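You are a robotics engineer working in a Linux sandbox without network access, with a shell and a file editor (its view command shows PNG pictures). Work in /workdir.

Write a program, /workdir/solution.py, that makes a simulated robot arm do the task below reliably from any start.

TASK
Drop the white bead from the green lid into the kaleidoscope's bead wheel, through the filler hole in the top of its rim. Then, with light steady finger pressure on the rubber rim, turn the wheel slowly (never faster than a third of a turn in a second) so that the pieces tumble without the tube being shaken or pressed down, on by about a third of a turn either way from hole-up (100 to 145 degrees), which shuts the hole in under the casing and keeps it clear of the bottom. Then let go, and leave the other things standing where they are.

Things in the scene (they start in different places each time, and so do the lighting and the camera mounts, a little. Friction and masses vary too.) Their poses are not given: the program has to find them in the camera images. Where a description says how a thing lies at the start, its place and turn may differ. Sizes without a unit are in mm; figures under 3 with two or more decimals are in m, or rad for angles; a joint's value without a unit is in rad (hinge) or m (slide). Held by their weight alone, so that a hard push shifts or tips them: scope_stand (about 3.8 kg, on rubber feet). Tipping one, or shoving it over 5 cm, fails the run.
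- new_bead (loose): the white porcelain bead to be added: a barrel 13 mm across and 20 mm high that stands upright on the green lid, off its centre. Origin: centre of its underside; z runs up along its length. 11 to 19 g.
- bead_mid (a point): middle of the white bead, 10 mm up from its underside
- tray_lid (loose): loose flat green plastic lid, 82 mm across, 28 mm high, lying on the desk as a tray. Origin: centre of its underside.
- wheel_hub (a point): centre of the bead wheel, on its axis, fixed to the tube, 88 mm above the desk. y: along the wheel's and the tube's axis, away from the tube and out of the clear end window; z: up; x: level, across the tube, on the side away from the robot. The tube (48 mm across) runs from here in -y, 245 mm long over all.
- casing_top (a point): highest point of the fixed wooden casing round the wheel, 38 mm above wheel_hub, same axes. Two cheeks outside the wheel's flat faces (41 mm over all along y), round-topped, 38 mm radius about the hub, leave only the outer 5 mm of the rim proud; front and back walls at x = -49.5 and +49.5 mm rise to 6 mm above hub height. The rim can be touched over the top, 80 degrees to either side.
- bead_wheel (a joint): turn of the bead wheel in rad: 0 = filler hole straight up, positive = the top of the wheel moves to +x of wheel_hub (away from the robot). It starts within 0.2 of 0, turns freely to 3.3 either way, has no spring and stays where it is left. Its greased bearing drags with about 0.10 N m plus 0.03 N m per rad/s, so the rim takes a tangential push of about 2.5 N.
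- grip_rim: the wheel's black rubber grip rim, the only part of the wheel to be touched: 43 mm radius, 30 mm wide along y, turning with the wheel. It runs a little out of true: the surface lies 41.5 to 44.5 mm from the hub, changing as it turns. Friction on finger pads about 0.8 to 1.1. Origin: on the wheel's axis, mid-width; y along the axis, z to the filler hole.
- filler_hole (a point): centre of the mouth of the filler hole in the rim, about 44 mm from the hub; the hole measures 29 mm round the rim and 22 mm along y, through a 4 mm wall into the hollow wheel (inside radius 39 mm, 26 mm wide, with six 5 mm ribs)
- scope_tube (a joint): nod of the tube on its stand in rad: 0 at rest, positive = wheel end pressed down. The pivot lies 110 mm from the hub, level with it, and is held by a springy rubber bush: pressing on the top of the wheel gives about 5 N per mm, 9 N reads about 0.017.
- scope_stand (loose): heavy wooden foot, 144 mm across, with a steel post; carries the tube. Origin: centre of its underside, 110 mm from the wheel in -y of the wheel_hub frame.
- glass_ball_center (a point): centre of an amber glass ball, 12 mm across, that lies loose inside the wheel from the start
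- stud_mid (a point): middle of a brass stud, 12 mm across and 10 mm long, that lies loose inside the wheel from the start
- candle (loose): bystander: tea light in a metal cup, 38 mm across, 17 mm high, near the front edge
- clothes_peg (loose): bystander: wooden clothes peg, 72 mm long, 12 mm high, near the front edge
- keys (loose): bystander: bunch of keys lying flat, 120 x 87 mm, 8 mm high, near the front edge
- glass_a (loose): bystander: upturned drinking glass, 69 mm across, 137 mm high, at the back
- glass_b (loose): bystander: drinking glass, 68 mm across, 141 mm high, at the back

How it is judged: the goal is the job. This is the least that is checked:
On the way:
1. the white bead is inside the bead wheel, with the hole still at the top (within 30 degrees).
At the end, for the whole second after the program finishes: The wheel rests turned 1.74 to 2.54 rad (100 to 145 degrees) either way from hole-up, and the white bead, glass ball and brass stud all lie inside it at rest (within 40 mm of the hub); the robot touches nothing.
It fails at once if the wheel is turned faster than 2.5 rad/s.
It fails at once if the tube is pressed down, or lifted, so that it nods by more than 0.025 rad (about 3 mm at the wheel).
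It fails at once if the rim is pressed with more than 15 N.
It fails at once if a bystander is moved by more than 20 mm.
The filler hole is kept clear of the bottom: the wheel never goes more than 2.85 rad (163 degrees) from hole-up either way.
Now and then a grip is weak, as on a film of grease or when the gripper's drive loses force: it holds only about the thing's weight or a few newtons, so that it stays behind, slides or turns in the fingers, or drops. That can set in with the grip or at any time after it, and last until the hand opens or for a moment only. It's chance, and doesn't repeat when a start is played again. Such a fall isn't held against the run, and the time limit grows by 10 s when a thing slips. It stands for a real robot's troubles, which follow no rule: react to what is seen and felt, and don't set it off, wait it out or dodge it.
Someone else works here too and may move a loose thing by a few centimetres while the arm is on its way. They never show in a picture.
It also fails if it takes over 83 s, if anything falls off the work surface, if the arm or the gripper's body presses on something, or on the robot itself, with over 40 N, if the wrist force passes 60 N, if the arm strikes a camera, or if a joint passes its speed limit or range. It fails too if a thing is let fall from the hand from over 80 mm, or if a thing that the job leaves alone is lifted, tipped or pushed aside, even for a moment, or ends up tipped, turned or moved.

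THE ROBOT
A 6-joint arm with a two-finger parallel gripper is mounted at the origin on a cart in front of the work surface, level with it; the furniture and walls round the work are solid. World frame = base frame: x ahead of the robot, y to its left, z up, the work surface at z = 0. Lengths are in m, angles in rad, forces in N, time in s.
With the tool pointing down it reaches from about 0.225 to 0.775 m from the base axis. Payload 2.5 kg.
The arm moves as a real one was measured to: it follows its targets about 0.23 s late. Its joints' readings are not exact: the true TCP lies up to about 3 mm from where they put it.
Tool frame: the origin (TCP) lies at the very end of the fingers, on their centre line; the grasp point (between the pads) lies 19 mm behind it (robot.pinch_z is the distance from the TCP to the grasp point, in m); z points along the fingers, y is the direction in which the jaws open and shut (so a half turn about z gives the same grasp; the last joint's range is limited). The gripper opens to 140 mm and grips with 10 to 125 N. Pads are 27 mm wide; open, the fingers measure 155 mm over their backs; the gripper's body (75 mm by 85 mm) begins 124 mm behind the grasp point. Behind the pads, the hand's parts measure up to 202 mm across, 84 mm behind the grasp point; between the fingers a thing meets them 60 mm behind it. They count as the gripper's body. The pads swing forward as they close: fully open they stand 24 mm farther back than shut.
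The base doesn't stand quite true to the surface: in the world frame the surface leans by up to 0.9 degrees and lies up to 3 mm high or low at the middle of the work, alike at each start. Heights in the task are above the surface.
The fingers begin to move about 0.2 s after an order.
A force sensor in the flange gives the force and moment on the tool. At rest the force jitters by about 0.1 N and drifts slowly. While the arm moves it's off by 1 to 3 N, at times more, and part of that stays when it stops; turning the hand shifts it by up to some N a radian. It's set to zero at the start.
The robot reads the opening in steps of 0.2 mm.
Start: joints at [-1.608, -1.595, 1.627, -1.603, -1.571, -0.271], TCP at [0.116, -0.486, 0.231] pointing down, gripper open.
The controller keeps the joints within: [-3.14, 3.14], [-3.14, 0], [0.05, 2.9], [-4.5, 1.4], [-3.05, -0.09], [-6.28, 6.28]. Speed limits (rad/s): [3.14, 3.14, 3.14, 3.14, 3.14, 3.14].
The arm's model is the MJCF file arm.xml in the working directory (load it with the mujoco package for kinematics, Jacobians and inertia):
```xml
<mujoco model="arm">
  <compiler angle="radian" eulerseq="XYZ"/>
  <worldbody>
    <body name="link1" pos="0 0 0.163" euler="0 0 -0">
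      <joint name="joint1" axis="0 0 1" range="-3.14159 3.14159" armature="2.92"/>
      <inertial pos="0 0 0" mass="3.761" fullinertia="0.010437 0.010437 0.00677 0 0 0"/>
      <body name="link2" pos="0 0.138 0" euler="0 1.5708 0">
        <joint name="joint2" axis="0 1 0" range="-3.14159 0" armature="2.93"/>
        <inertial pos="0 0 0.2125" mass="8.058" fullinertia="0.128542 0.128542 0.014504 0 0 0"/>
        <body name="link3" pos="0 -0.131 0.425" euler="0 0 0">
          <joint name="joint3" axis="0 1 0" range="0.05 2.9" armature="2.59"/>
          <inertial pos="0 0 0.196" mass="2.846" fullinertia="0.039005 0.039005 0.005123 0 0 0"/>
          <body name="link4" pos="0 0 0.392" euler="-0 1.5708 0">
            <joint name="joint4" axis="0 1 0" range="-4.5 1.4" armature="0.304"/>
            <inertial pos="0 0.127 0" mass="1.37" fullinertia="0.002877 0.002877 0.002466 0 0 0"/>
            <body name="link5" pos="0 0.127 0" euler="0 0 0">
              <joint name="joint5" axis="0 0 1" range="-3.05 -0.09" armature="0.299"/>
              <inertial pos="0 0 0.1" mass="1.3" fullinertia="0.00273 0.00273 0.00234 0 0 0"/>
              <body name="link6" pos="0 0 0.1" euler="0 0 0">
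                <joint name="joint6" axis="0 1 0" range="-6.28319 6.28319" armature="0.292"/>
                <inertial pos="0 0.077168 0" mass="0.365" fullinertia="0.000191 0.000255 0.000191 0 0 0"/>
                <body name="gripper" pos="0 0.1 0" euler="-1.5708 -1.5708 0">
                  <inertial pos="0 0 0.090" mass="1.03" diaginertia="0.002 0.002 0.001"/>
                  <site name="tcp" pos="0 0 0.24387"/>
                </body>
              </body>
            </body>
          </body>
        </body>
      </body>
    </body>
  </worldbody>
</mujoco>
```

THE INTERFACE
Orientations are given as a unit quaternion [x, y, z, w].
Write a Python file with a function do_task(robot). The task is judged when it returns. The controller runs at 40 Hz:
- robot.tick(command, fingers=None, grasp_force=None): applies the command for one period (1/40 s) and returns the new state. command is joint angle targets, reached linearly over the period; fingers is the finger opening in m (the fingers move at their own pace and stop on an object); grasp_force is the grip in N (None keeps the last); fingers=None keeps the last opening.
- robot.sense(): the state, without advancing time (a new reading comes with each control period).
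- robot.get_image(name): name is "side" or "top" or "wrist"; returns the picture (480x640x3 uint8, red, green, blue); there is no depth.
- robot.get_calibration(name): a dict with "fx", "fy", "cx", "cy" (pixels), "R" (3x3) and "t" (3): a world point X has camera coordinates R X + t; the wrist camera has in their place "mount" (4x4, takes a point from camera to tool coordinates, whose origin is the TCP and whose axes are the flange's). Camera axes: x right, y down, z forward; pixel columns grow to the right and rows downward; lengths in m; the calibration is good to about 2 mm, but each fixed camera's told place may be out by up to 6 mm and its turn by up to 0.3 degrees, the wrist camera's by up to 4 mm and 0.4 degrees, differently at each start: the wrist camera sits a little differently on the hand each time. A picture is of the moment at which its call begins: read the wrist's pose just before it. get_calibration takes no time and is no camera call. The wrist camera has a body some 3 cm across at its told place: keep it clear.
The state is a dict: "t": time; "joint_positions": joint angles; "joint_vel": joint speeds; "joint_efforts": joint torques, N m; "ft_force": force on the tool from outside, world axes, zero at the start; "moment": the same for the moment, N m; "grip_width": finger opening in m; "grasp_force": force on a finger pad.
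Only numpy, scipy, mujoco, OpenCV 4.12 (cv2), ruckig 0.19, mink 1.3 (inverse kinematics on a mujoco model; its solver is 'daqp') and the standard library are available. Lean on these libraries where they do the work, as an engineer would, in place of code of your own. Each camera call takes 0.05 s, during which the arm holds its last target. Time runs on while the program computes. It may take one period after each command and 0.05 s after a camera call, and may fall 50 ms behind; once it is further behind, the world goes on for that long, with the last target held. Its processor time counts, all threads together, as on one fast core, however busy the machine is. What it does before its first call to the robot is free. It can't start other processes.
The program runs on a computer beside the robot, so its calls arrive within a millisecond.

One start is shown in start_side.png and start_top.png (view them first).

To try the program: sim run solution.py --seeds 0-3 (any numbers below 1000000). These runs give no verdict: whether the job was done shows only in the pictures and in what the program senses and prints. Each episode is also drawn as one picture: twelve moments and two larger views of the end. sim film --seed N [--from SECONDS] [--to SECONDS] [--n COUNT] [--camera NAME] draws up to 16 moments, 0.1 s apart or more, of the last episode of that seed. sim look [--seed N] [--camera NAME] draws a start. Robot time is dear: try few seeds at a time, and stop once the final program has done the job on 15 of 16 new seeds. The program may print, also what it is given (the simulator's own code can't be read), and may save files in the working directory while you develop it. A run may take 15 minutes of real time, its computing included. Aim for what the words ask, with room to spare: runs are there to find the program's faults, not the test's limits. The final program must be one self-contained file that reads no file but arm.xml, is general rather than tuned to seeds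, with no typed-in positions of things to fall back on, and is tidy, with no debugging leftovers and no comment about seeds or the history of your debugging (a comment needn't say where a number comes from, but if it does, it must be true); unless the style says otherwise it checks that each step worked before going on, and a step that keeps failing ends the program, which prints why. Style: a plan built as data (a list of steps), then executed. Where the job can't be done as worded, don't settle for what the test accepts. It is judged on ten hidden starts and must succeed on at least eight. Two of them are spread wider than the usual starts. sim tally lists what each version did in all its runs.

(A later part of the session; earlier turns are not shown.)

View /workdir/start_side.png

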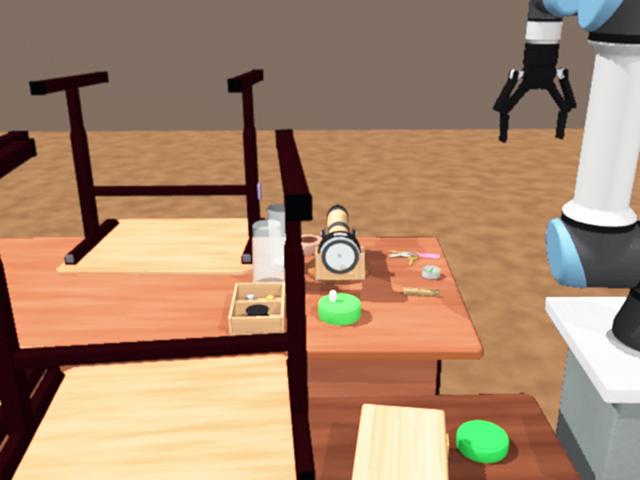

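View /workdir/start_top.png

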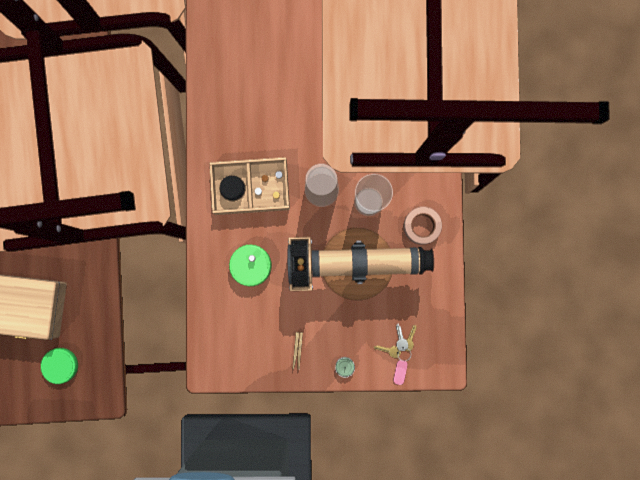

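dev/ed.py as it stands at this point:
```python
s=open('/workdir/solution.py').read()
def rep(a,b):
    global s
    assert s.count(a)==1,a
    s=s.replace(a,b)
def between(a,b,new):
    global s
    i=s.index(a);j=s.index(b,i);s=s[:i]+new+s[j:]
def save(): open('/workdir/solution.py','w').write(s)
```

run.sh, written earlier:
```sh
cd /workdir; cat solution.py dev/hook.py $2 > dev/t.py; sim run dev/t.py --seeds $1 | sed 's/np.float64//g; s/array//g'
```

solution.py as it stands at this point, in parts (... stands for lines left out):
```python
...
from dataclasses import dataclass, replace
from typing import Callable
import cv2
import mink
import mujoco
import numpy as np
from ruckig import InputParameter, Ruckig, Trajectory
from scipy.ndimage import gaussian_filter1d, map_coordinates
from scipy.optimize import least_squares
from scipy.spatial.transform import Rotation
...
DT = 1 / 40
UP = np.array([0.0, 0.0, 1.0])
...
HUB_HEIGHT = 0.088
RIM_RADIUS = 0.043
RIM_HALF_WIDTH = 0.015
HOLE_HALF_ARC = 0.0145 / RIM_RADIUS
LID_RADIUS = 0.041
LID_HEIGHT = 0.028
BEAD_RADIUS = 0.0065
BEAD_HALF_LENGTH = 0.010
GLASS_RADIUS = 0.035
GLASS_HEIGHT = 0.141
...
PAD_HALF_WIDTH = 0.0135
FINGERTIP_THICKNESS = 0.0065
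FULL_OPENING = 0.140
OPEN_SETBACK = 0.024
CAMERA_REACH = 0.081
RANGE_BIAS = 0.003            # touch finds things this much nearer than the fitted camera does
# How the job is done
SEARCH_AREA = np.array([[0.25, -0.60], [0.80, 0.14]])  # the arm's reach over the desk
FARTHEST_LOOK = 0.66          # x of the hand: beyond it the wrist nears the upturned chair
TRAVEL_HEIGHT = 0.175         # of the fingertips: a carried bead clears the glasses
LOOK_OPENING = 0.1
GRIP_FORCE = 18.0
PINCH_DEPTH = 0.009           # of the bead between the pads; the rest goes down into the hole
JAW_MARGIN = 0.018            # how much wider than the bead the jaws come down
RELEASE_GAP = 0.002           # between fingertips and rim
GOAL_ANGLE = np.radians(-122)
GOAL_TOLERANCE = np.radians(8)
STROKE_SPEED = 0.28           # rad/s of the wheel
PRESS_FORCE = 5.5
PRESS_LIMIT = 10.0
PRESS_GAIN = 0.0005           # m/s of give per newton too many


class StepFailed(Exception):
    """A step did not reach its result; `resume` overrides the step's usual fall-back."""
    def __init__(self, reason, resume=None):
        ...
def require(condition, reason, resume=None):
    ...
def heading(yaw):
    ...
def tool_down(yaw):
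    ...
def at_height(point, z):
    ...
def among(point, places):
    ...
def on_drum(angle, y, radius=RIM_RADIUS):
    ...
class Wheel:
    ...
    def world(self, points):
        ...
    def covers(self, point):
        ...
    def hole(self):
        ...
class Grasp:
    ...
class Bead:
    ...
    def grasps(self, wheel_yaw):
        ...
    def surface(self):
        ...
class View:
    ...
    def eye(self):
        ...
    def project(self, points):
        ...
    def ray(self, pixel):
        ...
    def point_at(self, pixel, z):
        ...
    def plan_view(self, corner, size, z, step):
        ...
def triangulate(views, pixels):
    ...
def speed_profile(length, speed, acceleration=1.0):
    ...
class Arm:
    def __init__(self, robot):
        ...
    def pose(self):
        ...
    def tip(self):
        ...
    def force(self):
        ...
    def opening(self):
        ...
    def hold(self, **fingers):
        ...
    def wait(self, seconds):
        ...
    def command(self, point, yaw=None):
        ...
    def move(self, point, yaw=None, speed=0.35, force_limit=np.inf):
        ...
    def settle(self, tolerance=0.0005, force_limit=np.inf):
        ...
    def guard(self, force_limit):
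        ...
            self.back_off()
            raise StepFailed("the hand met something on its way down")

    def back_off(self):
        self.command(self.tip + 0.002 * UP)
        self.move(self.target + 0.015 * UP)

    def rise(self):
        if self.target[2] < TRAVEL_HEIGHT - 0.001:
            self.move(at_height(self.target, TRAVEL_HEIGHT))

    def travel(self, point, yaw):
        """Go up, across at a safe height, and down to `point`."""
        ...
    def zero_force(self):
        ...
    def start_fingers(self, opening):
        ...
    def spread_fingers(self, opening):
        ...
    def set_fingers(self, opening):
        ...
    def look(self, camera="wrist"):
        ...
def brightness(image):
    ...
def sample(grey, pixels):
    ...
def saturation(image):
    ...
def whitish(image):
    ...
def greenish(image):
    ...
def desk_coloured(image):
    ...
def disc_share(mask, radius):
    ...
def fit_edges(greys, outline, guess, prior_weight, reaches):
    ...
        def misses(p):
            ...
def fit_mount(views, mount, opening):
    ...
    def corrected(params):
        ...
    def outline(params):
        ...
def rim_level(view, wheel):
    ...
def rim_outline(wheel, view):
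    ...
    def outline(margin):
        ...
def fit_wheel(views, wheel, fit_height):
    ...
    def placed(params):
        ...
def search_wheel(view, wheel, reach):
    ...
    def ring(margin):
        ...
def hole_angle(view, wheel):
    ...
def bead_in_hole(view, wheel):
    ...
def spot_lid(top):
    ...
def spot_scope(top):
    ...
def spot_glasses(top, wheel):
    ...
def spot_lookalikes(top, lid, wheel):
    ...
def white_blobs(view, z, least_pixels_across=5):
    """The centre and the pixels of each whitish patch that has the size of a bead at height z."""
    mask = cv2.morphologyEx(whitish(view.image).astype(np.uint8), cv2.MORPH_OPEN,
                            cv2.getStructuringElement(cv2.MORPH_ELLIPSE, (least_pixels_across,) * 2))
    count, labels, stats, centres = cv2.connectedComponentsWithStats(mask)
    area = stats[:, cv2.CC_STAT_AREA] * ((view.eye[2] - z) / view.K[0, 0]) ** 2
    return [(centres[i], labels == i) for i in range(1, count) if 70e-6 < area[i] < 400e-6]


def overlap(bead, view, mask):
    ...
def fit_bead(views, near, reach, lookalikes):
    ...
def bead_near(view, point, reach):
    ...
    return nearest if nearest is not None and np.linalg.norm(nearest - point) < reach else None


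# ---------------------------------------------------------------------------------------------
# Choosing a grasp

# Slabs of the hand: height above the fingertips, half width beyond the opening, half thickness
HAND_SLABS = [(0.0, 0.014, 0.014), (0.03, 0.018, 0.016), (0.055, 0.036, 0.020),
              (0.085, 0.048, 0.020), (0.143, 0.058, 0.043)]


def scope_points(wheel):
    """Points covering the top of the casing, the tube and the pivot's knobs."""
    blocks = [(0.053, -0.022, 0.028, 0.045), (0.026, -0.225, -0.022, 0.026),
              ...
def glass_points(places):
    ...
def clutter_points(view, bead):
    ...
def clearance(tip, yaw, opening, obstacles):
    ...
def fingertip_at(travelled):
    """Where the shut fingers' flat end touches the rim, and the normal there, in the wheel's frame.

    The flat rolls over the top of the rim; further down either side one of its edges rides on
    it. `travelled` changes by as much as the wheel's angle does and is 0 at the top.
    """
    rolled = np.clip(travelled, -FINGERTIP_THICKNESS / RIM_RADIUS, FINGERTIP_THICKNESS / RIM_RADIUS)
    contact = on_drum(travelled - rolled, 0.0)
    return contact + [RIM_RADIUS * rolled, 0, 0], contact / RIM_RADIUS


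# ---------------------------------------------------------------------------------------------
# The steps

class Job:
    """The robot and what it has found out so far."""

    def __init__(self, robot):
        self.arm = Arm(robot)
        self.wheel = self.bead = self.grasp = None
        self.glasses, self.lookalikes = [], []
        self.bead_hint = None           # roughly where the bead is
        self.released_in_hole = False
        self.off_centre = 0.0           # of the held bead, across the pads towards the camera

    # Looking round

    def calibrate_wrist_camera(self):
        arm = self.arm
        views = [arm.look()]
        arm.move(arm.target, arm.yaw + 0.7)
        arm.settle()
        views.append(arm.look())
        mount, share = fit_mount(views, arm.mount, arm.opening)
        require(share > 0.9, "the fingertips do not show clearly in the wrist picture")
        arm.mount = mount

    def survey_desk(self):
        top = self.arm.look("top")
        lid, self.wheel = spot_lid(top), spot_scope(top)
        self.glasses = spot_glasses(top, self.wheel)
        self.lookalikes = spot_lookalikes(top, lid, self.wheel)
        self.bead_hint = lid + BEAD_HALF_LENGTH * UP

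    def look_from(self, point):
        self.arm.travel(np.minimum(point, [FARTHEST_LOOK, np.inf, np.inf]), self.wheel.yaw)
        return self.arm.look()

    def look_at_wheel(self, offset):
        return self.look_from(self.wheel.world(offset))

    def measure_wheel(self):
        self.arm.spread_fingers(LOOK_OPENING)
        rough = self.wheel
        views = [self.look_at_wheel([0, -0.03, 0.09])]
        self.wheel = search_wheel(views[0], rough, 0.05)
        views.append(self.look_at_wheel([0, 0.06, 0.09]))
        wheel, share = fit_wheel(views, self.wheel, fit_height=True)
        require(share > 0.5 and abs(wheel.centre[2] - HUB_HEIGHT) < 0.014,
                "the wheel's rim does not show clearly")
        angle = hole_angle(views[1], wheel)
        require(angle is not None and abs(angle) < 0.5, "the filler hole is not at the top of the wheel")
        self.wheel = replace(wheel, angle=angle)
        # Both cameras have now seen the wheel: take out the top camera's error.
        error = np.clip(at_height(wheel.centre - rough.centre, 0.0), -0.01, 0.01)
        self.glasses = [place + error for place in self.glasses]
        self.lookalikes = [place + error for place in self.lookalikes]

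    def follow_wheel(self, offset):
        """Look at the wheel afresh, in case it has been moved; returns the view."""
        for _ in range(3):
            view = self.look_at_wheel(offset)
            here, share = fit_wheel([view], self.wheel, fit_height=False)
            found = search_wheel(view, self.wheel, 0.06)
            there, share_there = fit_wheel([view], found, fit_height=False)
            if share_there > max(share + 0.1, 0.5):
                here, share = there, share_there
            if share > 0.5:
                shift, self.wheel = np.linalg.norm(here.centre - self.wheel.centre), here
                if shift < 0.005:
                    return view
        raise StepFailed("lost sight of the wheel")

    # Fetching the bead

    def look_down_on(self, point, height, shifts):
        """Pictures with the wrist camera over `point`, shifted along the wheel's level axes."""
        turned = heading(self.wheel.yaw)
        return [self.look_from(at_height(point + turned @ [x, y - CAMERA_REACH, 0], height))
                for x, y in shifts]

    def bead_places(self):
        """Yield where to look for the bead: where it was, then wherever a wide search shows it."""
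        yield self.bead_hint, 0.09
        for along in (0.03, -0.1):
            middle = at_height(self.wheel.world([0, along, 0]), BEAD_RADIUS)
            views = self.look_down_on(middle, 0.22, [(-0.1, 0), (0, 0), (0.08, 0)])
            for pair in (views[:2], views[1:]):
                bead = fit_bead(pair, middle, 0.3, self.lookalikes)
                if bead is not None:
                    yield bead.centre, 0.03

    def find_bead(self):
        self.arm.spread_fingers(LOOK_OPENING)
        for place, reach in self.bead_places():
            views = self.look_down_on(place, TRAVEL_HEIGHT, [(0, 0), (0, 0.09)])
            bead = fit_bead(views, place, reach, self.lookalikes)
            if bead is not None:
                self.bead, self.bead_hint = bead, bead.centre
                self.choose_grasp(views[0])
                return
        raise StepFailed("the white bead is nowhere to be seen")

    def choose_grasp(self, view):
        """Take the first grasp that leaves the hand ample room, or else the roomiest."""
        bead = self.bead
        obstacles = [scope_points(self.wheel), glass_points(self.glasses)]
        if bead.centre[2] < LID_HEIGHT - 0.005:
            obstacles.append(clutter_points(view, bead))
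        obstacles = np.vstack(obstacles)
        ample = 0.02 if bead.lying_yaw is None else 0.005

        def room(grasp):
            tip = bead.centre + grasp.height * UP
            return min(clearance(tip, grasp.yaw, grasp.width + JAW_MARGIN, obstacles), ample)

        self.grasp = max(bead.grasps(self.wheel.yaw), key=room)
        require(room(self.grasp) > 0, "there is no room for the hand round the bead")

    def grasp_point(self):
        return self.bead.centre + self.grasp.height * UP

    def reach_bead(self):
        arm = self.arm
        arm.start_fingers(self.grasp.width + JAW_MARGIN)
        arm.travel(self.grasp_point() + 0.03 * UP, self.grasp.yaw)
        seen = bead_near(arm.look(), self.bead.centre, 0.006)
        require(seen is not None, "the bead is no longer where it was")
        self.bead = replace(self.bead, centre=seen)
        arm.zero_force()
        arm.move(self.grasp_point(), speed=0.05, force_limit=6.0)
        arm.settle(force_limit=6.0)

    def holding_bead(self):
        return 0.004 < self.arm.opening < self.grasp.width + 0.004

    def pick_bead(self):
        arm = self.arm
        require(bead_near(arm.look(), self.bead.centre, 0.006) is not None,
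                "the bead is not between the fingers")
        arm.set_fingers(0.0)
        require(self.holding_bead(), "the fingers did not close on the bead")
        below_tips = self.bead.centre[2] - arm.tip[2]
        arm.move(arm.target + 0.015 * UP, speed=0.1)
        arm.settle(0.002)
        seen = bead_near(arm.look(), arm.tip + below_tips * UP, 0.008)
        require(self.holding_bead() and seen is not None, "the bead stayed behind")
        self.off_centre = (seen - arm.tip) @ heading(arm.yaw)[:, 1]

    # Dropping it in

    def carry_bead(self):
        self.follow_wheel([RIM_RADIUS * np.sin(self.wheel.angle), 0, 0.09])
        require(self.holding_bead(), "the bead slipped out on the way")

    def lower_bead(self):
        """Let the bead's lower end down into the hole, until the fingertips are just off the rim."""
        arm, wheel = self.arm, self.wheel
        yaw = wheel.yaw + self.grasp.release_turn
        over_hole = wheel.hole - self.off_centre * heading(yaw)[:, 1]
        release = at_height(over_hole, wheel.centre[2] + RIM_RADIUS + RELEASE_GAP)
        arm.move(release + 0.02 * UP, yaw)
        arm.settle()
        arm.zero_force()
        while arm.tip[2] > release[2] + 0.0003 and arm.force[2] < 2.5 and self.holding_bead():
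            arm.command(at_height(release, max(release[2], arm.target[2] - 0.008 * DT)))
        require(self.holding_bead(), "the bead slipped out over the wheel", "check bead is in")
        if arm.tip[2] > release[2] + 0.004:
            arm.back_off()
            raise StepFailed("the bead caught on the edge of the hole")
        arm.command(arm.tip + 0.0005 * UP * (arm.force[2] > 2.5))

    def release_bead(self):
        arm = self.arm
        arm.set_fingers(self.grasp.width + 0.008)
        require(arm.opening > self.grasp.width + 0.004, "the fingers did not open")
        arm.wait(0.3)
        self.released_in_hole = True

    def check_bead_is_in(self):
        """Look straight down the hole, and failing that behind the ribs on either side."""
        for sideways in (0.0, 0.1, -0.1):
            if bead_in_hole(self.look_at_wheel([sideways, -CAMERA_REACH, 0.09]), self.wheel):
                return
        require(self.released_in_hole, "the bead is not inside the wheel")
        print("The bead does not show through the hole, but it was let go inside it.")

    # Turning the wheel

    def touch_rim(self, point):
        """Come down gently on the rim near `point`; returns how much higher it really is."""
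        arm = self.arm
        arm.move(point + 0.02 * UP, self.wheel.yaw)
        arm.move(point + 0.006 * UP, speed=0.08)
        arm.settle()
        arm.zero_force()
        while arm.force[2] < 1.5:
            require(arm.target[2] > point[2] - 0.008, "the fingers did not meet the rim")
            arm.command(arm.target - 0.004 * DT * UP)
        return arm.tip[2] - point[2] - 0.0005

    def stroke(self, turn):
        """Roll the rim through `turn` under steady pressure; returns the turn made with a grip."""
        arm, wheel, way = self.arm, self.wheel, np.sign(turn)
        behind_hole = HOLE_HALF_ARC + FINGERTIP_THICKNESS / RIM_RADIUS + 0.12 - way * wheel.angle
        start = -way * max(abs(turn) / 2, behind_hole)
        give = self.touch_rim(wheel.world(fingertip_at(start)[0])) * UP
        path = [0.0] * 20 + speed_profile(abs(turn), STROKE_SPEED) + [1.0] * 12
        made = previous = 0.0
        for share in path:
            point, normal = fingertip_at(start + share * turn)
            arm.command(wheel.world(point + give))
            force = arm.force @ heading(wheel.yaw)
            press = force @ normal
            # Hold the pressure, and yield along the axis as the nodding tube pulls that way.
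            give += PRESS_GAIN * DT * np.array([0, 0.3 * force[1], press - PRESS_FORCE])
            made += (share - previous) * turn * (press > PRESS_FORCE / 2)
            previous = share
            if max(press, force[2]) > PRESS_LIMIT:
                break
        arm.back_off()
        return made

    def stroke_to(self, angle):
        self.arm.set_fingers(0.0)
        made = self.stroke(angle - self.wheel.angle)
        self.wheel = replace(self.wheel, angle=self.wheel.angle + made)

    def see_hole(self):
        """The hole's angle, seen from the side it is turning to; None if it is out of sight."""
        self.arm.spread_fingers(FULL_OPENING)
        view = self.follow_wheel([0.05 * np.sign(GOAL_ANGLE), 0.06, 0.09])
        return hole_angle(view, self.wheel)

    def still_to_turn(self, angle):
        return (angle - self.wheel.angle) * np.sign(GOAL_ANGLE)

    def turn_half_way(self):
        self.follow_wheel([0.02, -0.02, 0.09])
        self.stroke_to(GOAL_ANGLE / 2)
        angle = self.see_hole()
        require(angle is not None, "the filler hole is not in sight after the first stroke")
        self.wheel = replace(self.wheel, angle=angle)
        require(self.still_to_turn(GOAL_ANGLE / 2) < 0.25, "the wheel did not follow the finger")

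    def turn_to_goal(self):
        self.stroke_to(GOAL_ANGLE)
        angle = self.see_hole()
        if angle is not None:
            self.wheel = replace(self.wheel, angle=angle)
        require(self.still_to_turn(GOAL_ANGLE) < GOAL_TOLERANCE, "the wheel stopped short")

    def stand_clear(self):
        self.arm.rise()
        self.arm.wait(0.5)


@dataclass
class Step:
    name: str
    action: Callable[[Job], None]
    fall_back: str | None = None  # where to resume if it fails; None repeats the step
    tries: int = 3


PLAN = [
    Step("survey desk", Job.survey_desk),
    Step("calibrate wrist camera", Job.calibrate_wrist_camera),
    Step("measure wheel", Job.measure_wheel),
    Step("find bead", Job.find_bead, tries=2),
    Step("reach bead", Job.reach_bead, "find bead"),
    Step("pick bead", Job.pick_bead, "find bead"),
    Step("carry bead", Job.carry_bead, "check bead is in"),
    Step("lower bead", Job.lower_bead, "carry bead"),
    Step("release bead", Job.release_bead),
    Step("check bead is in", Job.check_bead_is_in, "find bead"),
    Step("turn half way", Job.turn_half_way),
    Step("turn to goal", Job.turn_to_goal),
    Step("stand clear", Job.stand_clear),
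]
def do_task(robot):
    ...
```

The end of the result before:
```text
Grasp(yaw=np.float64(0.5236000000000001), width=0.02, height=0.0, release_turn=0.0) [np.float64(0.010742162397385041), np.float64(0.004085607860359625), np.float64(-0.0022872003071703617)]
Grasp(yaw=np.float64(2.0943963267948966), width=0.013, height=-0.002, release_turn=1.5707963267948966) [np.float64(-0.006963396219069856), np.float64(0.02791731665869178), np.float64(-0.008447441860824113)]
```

```bash
cd /workdir/dev; python3 - <<'E'
from ed import *
rep("JAW_MARGIN = 0.018","JAW_MARGIN = 0.012")
rep("[(0.0, 0.014, 0.014)","[(0.0, 0.012, 0.014)")
rep("PRESS_FORCE =","STROKE_SLACK = 0.07           # rad by which the wheel falls short of the fingers in a stroke\nPRESS_FORCE =")
rep("    def rise(self):",'''    def feel_down(self, z, speed, force, going_on=lambda: True):
        """Creep down to height z, but stop on meeting `force`; returns whether it was met."""
        for _ in range(round(((self.target[2] - z) / speed + 1.0) / DT)):
            if self.force[2] > force:
                return True
            if self.tip[2] < z + 0.0003 or not going_on():
                break
            self.command(at_height(self.target, max(z, self.target[2] - speed * DT)))
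        return False

    def rise(self):''')
between("    def holding_bead","    def release_bead",'''    def holding_bead(self):
        return self.arm.opening > 0.004

    def pick_bead(self):
        """Grip the bead and try the grip with a short lift; a doubtful grip is given up gently."""
        arm = self.arm
        require(bead_near(arm.look(), self.bead.centre, 0.006) is not None,
                "the bead is not between the fingers")
        arm.set_fingers(0.0)
        arm.move(arm.target + 0.015 * UP, speed=0.1)
        arm.settle(0.002)
        require(self.holding_bead(), "the bead stayed behind")
        seen = bead_near(arm.look(), arm.tip - self.grasp.height * UP, 0.008)
        firm = arm.state["grasp_force"] > GRIP_FORCE / 3
        if seen is None or not firm or abs(arm.opening - self.grasp.width) > 0.005:
            arm.zero_force()
            arm.feel_down(self.grasp_point()[2], 0.01, 3.0)
            arm.command(arm.tip)
            arm.set_fingers(self.grasp.width + JAW_MARGIN)
            raise StepFailed("the grip was weak or askew, so the bead was put back")
        self.off_centre = (seen - arm.tip) @ heading(arm.yaw)[:, 1]

    # Dropping it in

    def carry_bead(self):
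        self.follow_wheel([RIM_RADIUS * np.sin(self.wheel.angle), 0, 0.09])
        require(self.holding_bead(), "the bead slipped out on the way", "check bead is in")

    def lower_bead(self):
        """Let the bead's lower end down into the hole, until the fingertips are just off the rim."""
        arm, wheel = self.arm, self.wheel
        yaw = wheel.yaw + self.grasp.release_turn
        over_hole = wheel.hole - self.off_centre * heading(yaw)[:, 1]
        release = at_height(over_hole, wheel.centre[2] + RIM_RADIUS + RELEASE_GAP)
        arm.move(release + 0.02 * UP, yaw)
        arm.settle()
        arm.zero_force()
        touched = arm.feel_down(release[2], 0.008, 2.5, self.holding_bead)
        caught = arm.tip[2] > release[2] + 0.004
        if caught:
            arm.back_off()
        elif touched:
            arm.command(arm.tip + 0.0005 * UP)
        require(self.holding_bead(), "the bead slipped out over the wheel", "check bead is in")
        require(not caught, "the bead caught on the edge of the hole")

''')
rep('Step("carry bead", Job.carry_bead, "check bead is in")','Step("carry bead", Job.carry_bead)')
between("        while arm.force[2] < 1.5:","        return arm.tip[2] - point[2]",'''        require(arm.feel_down(point[2] - 0.008, 0.004, 1.5), "the fingers did not meet the rim")
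''')
rep("""        self.arm.set_fingers(0.0)
        made = self.stroke(angle - self.wheel.angle)
        self.wheel = replace(self.wheel, angle=self.wheel.angle + made)
""","""        self.arm.set_fingers(0.0)
        way = np.sign(angle - self.wheel.angle)
        made = abs(self.stroke(angle - self.wheel.angle + way * STROKE_SLACK))
        self.wheel = replace(self.wheel, angle=self.wheel.angle + way * max(made - STROKE_SLACK, 0))
""")
rep("""        for sideways in (0.0, 0.1, -0.1):""","""        for sideways in (0.0, 0.1, -0.1):""")
rep("RELEASE_GAP = 0.002           # between fingertips and rim","RELEASE_GAP = 0.002           # of the fingertips above the rim's mean radius")
save()
E
cd ..; awk 'length>100' solution.py; sed -n '/^class Job/,$p' solution.py
```

```text
                            cv2.getStructuringElement(cv2.MORPH_ELLIPSE, (least_pixels_across,) * 2))
        require(angle is not None and abs(angle) < 0.5, "the filler hole is not at the top of the wheel")
        """Let the bead's lower end down into the hole, until the fingertips are just off the rim."""
class Job:
    """The robot and what it has found out so far."""

    def __init__(self, robot):
        self.arm = Arm(robot)
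        self.wheel = self.bead = self.grasp = None
        self.glasses, self.lookalikes = [], []
        self.bead_hint = None           # roughly where the bead is
        self.released_in_hole = False
        self.off_centre = 0.0           # of the held bead, across the pads towards the camera

    # Looking round

    def calibrate_wrist_camera(self):
        arm = self.arm
        views = [arm.look()]
        arm.move(arm.target, arm.yaw + 0.7)
        arm.settle()
        views.append(arm.look())
        mount, share = fit_mount(views, arm.mount, arm.opening)
        require(share > 0.9, "the fingertips do not show clearly in the wrist picture")
        arm.mount = mount

    def survey_desk(self):
        top = self.arm.look("top")
        lid, self.wheel = spot_lid(top), spot_scope(top)
        self.glasses = spot_glasses(top, self.wheel)
        self.lookalikes = spot_lookalikes(top, lid, self.wheel)
        self.bead_hint = lid + BEAD_HALF_LENGTH * UP

    def look_from(self, point):
        self.arm.travel(np.minimum(point, [FARTHEST_LOOK, np.inf, np.inf]), self.wheel.yaw)
        return self.arm.look()

    def look_at_wheel(self, offset):
        return self.look_from(self.wheel.world(offset))

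    def measure_wheel(self):
        self.arm.spread_fingers(LOOK_OPENING)
        rough = self.wheel
        views = [self.look_at_wheel([0, -0.03, 0.09])]
        self.wheel = search_wheel(views[0], rough, 0.05)
        views.append(self.look_at_wheel([0, 0.06, 0.09]))
        wheel, share = fit_wheel(views, self.wheel, fit_height=True)
        require(share > 0.5 and abs(wheel.centre[2] - HUB_HEIGHT) < 0.014,
                "the wheel's rim does not show clearly")
        angle = hole_angle(views[1], wheel)
        require(angle is not None and abs(angle) < 0.5, "the filler hole is not at the top of the wheel")
        self.wheel = replace(wheel, angle=angle)
        # Both cameras have now seen the wheel: take out the top camera's error.
        error = np.clip(at_height(wheel.centre - rough.centre, 0.0), -0.01, 0.01)
        self.glasses = [place + error for place in self.glasses]
        self.lookalikes = [place + error for place in self.lookalikes]

    def follow_wheel(self, offset):
        """Look at the wheel afresh, in case it has been moved; returns the view."""
        for _ in range(3):
            view = self.look_at_wheel(offset)
            here, share = fit_wheel([view], self.wheel, fit_height=False)
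            found = search_wheel(view, self.wheel, 0.06)
            there, share_there = fit_wheel([view], found, fit_height=False)
            if share_there > max(share + 0.1, 0.5):
                here, share = there, share_there
            if share > 0.5:
                shift, self.wheel = np.linalg.norm(here.centre - self.wheel.centre), here
                if shift < 0.005:
                    return view
        raise StepFailed("lost sight of the wheel")

    # Fetching the bead

    def look_down_on(self, point, height, shifts):
        """Pictures with the wrist camera over `point`, shifted along the wheel's level axes."""
        turned = heading(self.wheel.yaw)
        return [self.look_from(at_height(point + turned @ [x, y - CAMERA_REACH, 0], height))
                for x, y in shifts]

    def bead_places(self):
        """Yield where to look for the bead: where it was, then wherever a wide search shows it."""
        yield self.bead_hint, 0.09
        for along in (0.03, -0.1):
            middle = at_height(self.wheel.world([0, along, 0]), BEAD_RADIUS)
            views = self.look_down_on(middle, 0.22, [(-0.1, 0), (0, 0), (0.08, 0)])
            for pair in (views[:2], views[1:]):
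                bead = fit_bead(pair, middle, 0.3, self.lookalikes)
                if bead is not None:
                    yield bead.centre, 0.03

    def find_bead(self):
        self.arm.spread_fingers(LOOK_OPENING)
        for place, reach in self.bead_places():
            views = self.look_down_on(place, TRAVEL_HEIGHT, [(0, 0), (0, 0.09)])
            bead = fit_bead(views, place, reach, self.lookalikes)
            if bead is not None:
                self.bead, self.bead_hint = bead, bead.centre
                self.choose_grasp(views[0])
                return
        raise StepFailed("the white bead is nowhere to be seen")

    def choose_grasp(self, view):
        """Take the first grasp that leaves the hand ample room, or else the roomiest."""
        bead = self.bead
        obstacles = [scope_points(self.wheel), glass_points(self.glasses)]
        if bead.centre[2] < LID_HEIGHT - 0.005:
            obstacles.append(clutter_points(view, bead))
        obstacles = np.vstack(obstacles)
        ample = 0.02 if bead.lying_yaw is None else 0.005

        def room(grasp):
            tip = bead.centre + grasp.height * UP
            return min(clearance(tip, grasp.yaw, grasp.width + JAW_MARGIN, obstacles), ample)

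        self.grasp = max(bead.grasps(self.wheel.yaw), key=room)
        require(room(self.grasp) > 0, "there is no room for the hand round the bead")

    def grasp_point(self):
        return self.bead.centre + self.grasp.height * UP

    def reach_bead(self):
        arm = self.arm
        arm.start_fingers(self.grasp.width + JAW_MARGIN)
        arm.travel(self.grasp_point() + 0.03 * UP, self.grasp.yaw)
        seen = bead_near(arm.look(), self.bead.centre, 0.006)
        require(seen is not None, "the bead is no longer where it was")
        self.bead = replace(self.bead, centre=seen)
        arm.zero_force()
        arm.move(self.grasp_point(), speed=0.05, force_limit=6.0)
        arm.settle(force_limit=6.0)

    def holding_bead(self):
        return self.arm.opening > 0.004

    def pick_bead(self):
        """Grip the bead and try the grip with a short lift; a doubtful grip is given up gently."""
        arm = self.arm
        require(bead_near(arm.look(), self.bead.centre, 0.006) is not None,
                "the bead is not between the fingers")
        arm.set_fingers(0.0)
        arm.move(arm.target + 0.015 * UP, speed=0.1)
        arm.settle(0.002)
        require(self.holding_bead(), "the bead stayed behind")
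        seen = bead_near(arm.look(), arm.tip - self.grasp.height * UP, 0.008)
        firm = arm.state["grasp_force"] > GRIP_FORCE / 3
        if seen is None or not firm or abs(arm.opening - self.grasp.width) > 0.005:
            arm.zero_force()
            arm.feel_down(self.grasp_point()[2], 0.01, 3.0)
            arm.command(arm.tip)
            arm.set_fingers(self.grasp.width + JAW_MARGIN)
            raise StepFailed("the grip was weak or askew, so the bead was put back")
        self.off_centre = (seen - arm.tip) @ heading(arm.yaw)[:, 1]

    # Dropping it in

    def carry_bead(self):
        self.follow_wheel([RIM_RADIUS * np.sin(self.wheel.angle), 0, 0.09])
        require(self.holding_bead(), "the bead slipped out on the way", "check bead is in")

    def lower_bead(self):
        """Let the bead's lower end down into the hole, until the fingertips are just off the rim."""
        arm, wheel = self.arm, self.wheel
        yaw = wheel.yaw + self.grasp.release_turn
        over_hole = wheel.hole - self.off_centre * heading(yaw)[:, 1]
        release = at_height(over_hole, wheel.centre[2] + RIM_RADIUS + RELEASE_GAP)
        arm.move(release + 0.02 * UP, yaw)
        arm.settle()
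        arm.zero_force()
        touched = arm.feel_down(release[2], 0.008, 2.5, self.holding_bead)
        caught = arm.tip[2] > release[2] + 0.004
        if caught:
            arm.back_off()
        elif touched:
            arm.command(arm.tip + 0.0005 * UP)
        require(self.holding_bead(), "the bead slipped out over the wheel", "check bead is in")
        require(not caught, "the bead caught on the edge of the hole")

    def release_bead(self):
        arm = self.arm
        arm.set_fingers(self.grasp.width + 0.008)
        require(arm.opening > self.grasp.width + 0.004, "the fingers did not open")
        arm.wait(0.3)
        self.released_in_hole = True

    def check_bead_is_in(self):
        """Look straight down the hole, and failing that behind the ribs on either side."""
        for sideways in (0.0, 0.1, -0.1):
            if bead_in_hole(self.look_at_wheel([sideways, -CAMERA_REACH, 0.09]), self.wheel):
                return
        require(self.released_in_hole, "the bead is not inside the wheel")
        print("The bead does not show through the hole, but it was let go inside it.")

    # Turning the wheel

    def touch_rim(self, point):
        """Come down gently on the rim near `point`; returns how much higher it really is."""
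        arm = self.arm
        arm.move(point + 0.02 * UP, self.wheel.yaw)
        arm.move(point + 0.006 * UP, speed=0.08)
        arm.settle()
        arm.zero_force()
        require(arm.feel_down(point[2] - 0.008, 0.004, 1.5), "the fingers did not meet the rim")
        return arm.tip[2] - point[2] - 0.0005

    def stroke(self, turn):
        """Roll the rim through `turn` under steady pressure; returns the turn made with a grip."""
        arm, wheel, way = self.arm, self.wheel, np.sign(turn)
        behind_hole = HOLE_HALF_ARC + FINGERTIP_THICKNESS / RIM_RADIUS + 0.12 - way * wheel.angle
        start = -way * max(abs(turn) / 2, behind_hole)
        give = self.touch_rim(wheel.world(fingertip_at(start)[0])) * UP
        path = [0.0] * 20 + speed_profile(abs(turn), STROKE_SPEED) + [1.0] * 12
        made = previous = 0.0
        for share in path:
            point, normal = fingertip_at(start + share * turn)
            arm.command(wheel.world(point + give))
            force = arm.force @ heading(wheel.yaw)
            press = force @ normal
            # Hold the pressure, and yield along the axis as the nodding tube pulls that way.
            give += PRESS_GAIN * DT * np.array([0, 0.3 * force[1], press - PRESS_FORCE])
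            made += (share - previous) * turn * (press > PRESS_FORCE / 2)
            previous = share
            if max(press, force[2]) > PRESS_LIMIT:
                break
        arm.back_off()
        return made

    def stroke_to(self, angle):
        self.arm.set_fingers(0.0)
        way = np.sign(angle - self.wheel.angle)
        made = abs(self.stroke(angle - self.wheel.angle + way * STROKE_SLACK))
        self.wheel = replace(self.wheel, angle=self.wheel.angle + way * max(made - STROKE_SLACK, 0))

    def see_hole(self):
        """The hole's angle, seen from the side it is turning to; None if it is out of sight."""
        self.arm.spread_fingers(FULL_OPENING)
        view = self.follow_wheel([0.05 * np.sign(GOAL_ANGLE), 0.06, 0.09])
        return hole_angle(view, self.wheel)

    def still_to_turn(self, angle):
        return (angle - self.wheel.angle) * np.sign(GOAL_ANGLE)

    def turn_half_way(self):
        self.follow_wheel([0.02, -0.02, 0.09])
        self.stroke_to(GOAL_ANGLE / 2)
        angle = self.see_hole()
        require(angle is not None, "the filler hole is not in sight after the first stroke")
        self.wheel = replace(self.wheel, angle=angle)
        require(self.still_to_turn(GOAL_ANGLE / 2) < 0.25, "the wheel did not follow the finger")

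    def turn_to_goal(self):
        self.stroke_to(GOAL_ANGLE)
        angle = self.see_hole()
        if angle is not None:
            self.wheel = replace(self.wheel, angle=angle)
        require(self.still_to_turn(GOAL_ANGLE) < GOAL_TOLERANCE, "the wheel stopped short")

    def stand_clear(self):
        self.arm.rise()
        self.arm.wait(0.5)


@dataclass
class Step:
    name: str
    action: Callable[[Job], None]
    fall_back: str | None = None  # where to resume if it fails; None repeats the step
    tries: int = 3


PLAN = [
    Step("survey desk", Job.survey_desk),
    Step("calibrate wrist camera", Job.calibrate_wrist_camera),
    Step("measure wheel", Job.measure_wheel),
    Step("find bead", Job.find_bead, tries=2),
    Step("reach bead", Job.reach_bead, "find bead"),
    Step("pick bead", Job.pick_bead, "find bead"),
    Step("carry bead", Job.carry_bead),
    Step("lower bead", Job.lower_bead, "carry bead"),
    Step("release bead", Job.release_bead),
    Step("check bead is in", Job.check_bead_is_in, "find bead"),
    Step("turn half way", Job.turn_half_way),
    Step("turn to goal", Job.turn_to_goal),
    Step("stand clear", Job.stand_clear),
]


def do_task(robot):
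    job = Job(robot)
    names = [step.name for step in PLAN]
    failures = dict.fromkeys(names, 0)
    index = 0
    while index < len(PLAN):
        step = PLAN[index]
        try:
            step.action(job)
            index += 1
        except StepFailed as failure:
            failures[step.name] += 1
            print(f"{job.arm.state['t']:.1f} s, {step.name}: {failure}")
            if failures[step.name] >= step.tries:
                print(f"Giving up: '{step.name}' failed {step.tries} times.")
                job.stand_clear()
                return
            index = names.index(failure.resume or step.fall_back or step.name)
    print(f"Done: bead in the wheel, wheel turned about {np.degrees(job.wheel.angle):.0f} degrees.")
```

```bash
cd /workdir/dev; python3 - <<'E'
from ed import *
between("    def stroke(self","    def see_hole",'''    def stroke(self, turn):
        """Roll the rim through `turn` under steady pressure; returns the share made with a grip."""
        arm, wheel = self.arm, self.wheel
        behind_hole = HOLE_HALF_ARC + FINGERTIP_THICKNESS / RIM_RADIUS + 0.12 - WAY * wheel.angle
        start = -WAY * max(turn / 2, behind_hole)
        give = self.touch_rim(wheel.world(fingertip_at(start)[0])) * UP

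        def press_at(share):
            point, normal = fingertip_at(start + WAY * share * turn)
            arm.command(wheel.world(point + give))
            force = arm.force @ heading(wheel.yaw)
            press = force @ normal
            # Hold the pressure, and yield along the axis as the nodding tube pulls that way.
            give[1:] += PRESS_GAIN * DT * np.array([0.3 * force[1], press - PRESS_FORCE])
            return press

        made = previous = 0.0
        if any(press_at(0.0) > 0.75 * PRESS_FORCE for _ in range(round(3.0 / DT))):
            for share in speed_profile(turn, STROKE_SPEED) + [1.0] * round(0.3 / DT):
                press = press_at(share)
                made += (share - previous) * (press > PRESS_FORCE / 2)
                previous = share
                if max(press, arm.force[2]) > PRESS_LIMIT:
                    break
        arm.back_off()
        return made

    def still_to_turn(self, angle):
        return WAY * (angle - self.wheel.angle)

    def stroke_to(self, angle):
        if self.still_to_turn(angle) > GOAL_TOLERANCE:
            self.arm.set_fingers(0.0)
            turn = self.still_to_turn(angle) + STROKE_SLACK
            made = max(self.stroke(turn) * turn - STROKE_SLACK, 0.0)
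            self.wheel = replace(self.wheel, angle=self.wheel.angle + WAY * made)

''')
rep("""    def still_to_turn(self, angle):
        return (angle - self.wheel.angle) * np.sign(GOAL_ANGLE)

""","")
rep("0.05 * np.sign(GOAL_ANGLE)","0.05 * WAY")
rep("GOAL_ANGLE = np.radians(-122)","WAY = -1                      # the top of the wheel is turned towards the robot\nGOAL_ANGLE = WAY * np.radians(122)")
rep("""    mask = cv2.morphologyEx(whitish(view.image).astype(np.uint8), cv2.MORPH_OPEN,
                            cv2.getStructuringElement(cv2.MORPH_ELLIPSE, (least_pixels_across,) * 2))
""","""    disc = cv2.getStructuringElement(cv2.MORPH_ELLIPSE, (least_pixels_across,) * 2)
    mask = cv2.morphologyEx(whitish(view.image).astype(np.uint8), cv2.MORPH_OPEN, disc)
""")
rep('"the filler hole is not at the top of the wheel"','"the filler hole is not at the top"')
rep("Let the bead's lower end down into the hole, until the fingertips are just off the rim.","Let the bead's lower end into the hole, until the fingertips are just off the rim.")
rep("""    print(f"Done: bead in the wheel, wheel turned about {np.degrees(job.wheel.angle):.0f} degrees.")""","""    print(f"Done: the wheel is turned about {abs(np.degrees(job.wheel.angle)):.0f} degrees.")""")
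save()
E
cd ..; cat > dev/faults.py <<'E'
ONCE=set()
def inject(name,fn):
    st=[s for s in PLAN if s.name==name][0];f=st.action
    def g(job):
        if name not in ONCE: ONCE.add(name); fn(job)
        f(job)
    st.action=g
def mvb(job): job.bead=replace(job.bead,centre=job.bead.centre+[.02,.015,0]); job.bead_hint=job.bead.centre
def mvw(job): job.wheel=replace(job.wheel,centre=job.wheel.centre+[.025,-.02,0],yaw=job.wheel.yaw+.08)
_bn=bead_near
def bead_near(v,p,r):
    if r==.008 and 'bn' not in ONCE: ONCE.add('bn'); return None
    return _bn(v,p,r)
inject('reach bead',mvb);inject('carry bead',mvw)
E
bash dev/run.sh 15,8 "dev/faults.py dev/endview.py"
```

```text
seed 15: ran (72.32 s, 0.77 s of it while the program computed)
  peaks (forces smoothed over 0.04 s; joint_speed as a share of its limit): {'wrist_N': 8.17, 'joint_speed': 0.51}
  printed:
    tag 18721
    0.0 survey desk
    0.0 calibrate wrist camera
          fit_mount (([0.0011, 0.0026, 0.0006]), (0.03773625072809888), (0.9666666666666667))
    1.4 measure wheel
          fit_wheel (Wheel(centre=([ 0.5057, -0.1797,  0.0864]), yaw=(0.07259330246646824), angle=0.0), (0.7666666666666667))
          hole_angle 0.09060949687465114
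    5.0 find bead
          fit_bead Bead(centre=([ 0.4075, -0.1523,  0.0354]), lying_yaw=None)
    7.7 reach bead
          bead_near None
    10.1 s, reach bead: the bead is no longer where it was
    10.1 find bead
          fit_bead Bead(centre=([ 0.4077, -0.1521,  0.0359]), lying_yaw=None)
    13.7 reach bead
          bead_near [ 0.4068 -0.1519  0.0359]
    17.5 pick bead
          bead_near [ 0.4065 -0.1518  0.0359]
    21.0 s, pick bead: the grip was weak or askew, so the bead was put back
    21.0 find bead
          fit_bead Bead(centre=([ 0.4078, -0.1523,  0.0364]), lying_yaw=None)
    24.6 reach bead
          bead_near [ 0.4067 -0.1518  0.0364]
    28.4 pick bead
          bead_near [ 0.4064 -0.1517  0.0364]
          bead_near [ 0.4065 -0.1518  0.0495]
          held 0.00023338228359712424 0.010003999999999999 yaw 59.99999999999999
    29.4 carry bead
          fit_wheel (Wheel(centre=([ 0.5338, -0.2003,  0.0864]), yaw=(0.2774120223112445), angle=(0.09060949687465114)), (0.18333333333333332))
          fit_wheel (Wheel(centre=([ 0.5056, -0.1796,  0.0864]), yaw=(0.05885675996234343), angle=(0.09060949687465114)), (1.0))
          fit_wheel (Wheel(centre=([ 0.5062, -0.1796,  0.0864]), yaw=(0.0733056028607549), angle=(0.09060949687465114)), (0.5666666666666667))
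          fit_wheel (Wheel(centre=([ 0.5062, -0.1796,  0.0864]), yaw=(0.07330560274394878), angle=(0.09060949687465114)), (0.5666666666666667))
    32.8 lower bead
    36.6 release bead
    37.3 check bead is in
          bead_in_hole False
          bead_in_hole True
    40.3 turn half way
          fit_wheel (Wheel(centre=([ 0.5054, -0.1797,  0.0864]), yaw=(0.06356409197804684), angle=(0.09060949687465114)), (1.0))
          fit_wheel (Wheel(centre=([ 0.5054, -0.1797,  0.0864]), yaw=(0.06356409158276566), angle=(0.09060949687465114)), (1.0))
          touch -1.32
          fit_wheel (Wheel(centre=([ 0.5069, -0.1799,  0.0864]), yaw=(0.11283185762967178), angle=(-1.064650843716541)), (0.6666666666666666))
          fit_wheel (Wheel(centre=([ 0.5038, -0.1803,  0.0864]), yaw=(0.06613676478417405), angle=(-1.064650843716541)), (0.9))
          hole_angle -1.0264012244017071
    53.4 turn to goal
          touch -0.78
          fit_wheel (Wheel(centre=([ 0.5068, -0.1793,  0.0864]), yaw=(0.12089337281348299), angle=(-2.129301687433082)), (0.7))
          fit_wheel (Wheel(centre=([ 0.5068, -0.1793,  0.0864]), yaw=(0.12089337233400732), angle=(-2.129301687433082)), (0.7))
          hole_angle None
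    65.7 stand clear
    Done: the wheel is turned about 122 degrees.
seed 8: ran (66.88 s, 0.93 s of it while the program computed)
  peaks (forces smoothed over 0.04 s; joint_speed as a share of its limit): {'wrist_N': 8.34, 'joint_speed': 0.41}
  printed:
    tag 19289
    0.0 survey desk
    0.0 calibrate wrist camera
          fit_mount (([ 0.0021, -0.0003, -0.0007]), (0.31245621495308706), (1.0))
    1.4 measure wheel
          fit_wheel (Wheel(centre=([ 0.4807, -0.1559,  0.0842]), yaw=(0.10596056799325541), angle=0.0), (0.9333333333333333))
          hole_angle 0.007706357404921427
    5.1 find bead
          fit_bead Bead(centre=([ 0.5156, -0.08  ,  0.0348]), lying_yaw=None)
    7.6 reach bead
          bead_near None
    9.2 s, reach bead: the bead is no longer where it was
    9.2 find bead
          fit_bead Bead(centre=([ 0.5152, -0.08  ,  0.034 ]), lying_yaw=None)
    12.4 reach bead
          bead_near [ 0.5148 -0.0805  0.034 ]
    15.7 pick bead
          bead_near [ 0.5146 -0.0805  0.034 ]
    19.2 s, pick bead: the grip was weak or askew, so the bead was put back
    19.2 find bead
          fit_bead Bead(centre=([ 0.5156, -0.0799,  0.0355]), lying_yaw=None)
    22.5 reach bead
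          bead_near [ 0.5148 -0.08    0.0355]
    25.4 pick bead
          bead_near [ 0.5147 -0.0799  0.0355]
          bead_near [ 0.5149 -0.0799  0.0485]
          held 6.207749665572271e-05 0.010248 yaw 0.0
    26.5 carry bead
          fit_wheel (Wheel(centre=([ 0.5071, -0.1782,  0.0842]), yaw=(0.22800884793094134), angle=(0.007706357404921427)), (0.15))
          fit_wheel (Wheel(centre=([ 0.4807, -0.1559,  0.0842]), yaw=(0.10204585588503437), angle=(0.007706357404921427)), (1.0))
          fit_wheel (Wheel(centre=([ 0.4808, -0.156 ,  0.0842]), yaw=(0.10292976763439388), angle=(0.007706357404921427)), (0.8666666666666667))
          fit_wheel (Wheel(centre=([ 0.4808, -0.156 ,  0.0842]), yaw=(0.10292976666518165), angle=(0.007706357404921427)), (0.8666666666666667))
    29.8 lower bead
    33.6 release bead
    34.3 check bead is in
          bead_in_hole True
    36.1 turn half way
          fit_wheel (Wheel(centre=([ 0.4807, -0.1557,  0.0842]), yaw=(0.1022231173923757), angle=(0.007706357404921427)), (1.0))
          fit_wheel (Wheel(centre=([ 0.4807, -0.1557,  0.0842]), yaw=(0.10222311772425306), angle=(0.007706357404921427)), (1.0))
          touch 0.18
          fit_wheel (Wheel(centre=([ 0.4798, -0.1567,  0.0842]), yaw=(0.1092207169883658), angle=(-1.064650843716541)), (1.0))
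          fit_wheel (Wheel(centre=([ 0.4797, -0.1567,  0.0842]), yaw=(0.10867423702381002), angle=(-1.064650843716541)), (0.9666666666666667))
          hole_angle -1.0569444863116075
    48.6 turn to goal
          touch 0.6
          fit_wheel (Wheel(centre=([ 0.4788, -0.1561,  0.0842]), yaw=(0.11251939045356071), angle=(-2.129301687433082)), (0.9666666666666667))
          fit_wheel (Wheel(centre=([ 0.4788, -0.1561,  0.0842]), yaw=(0.11251789888942859), angle=(-2.129301687433082)), (0.9666666666666667))
          hole_angle None
    60.2 stand clear
    Done: the wheel is turned about 122 degrees.
seed 8 drawn, picture: /workdir/pics/film_25_8.png
seed 15 drawn, picture: /workdir/pics/film_25_15.png
2 run
```

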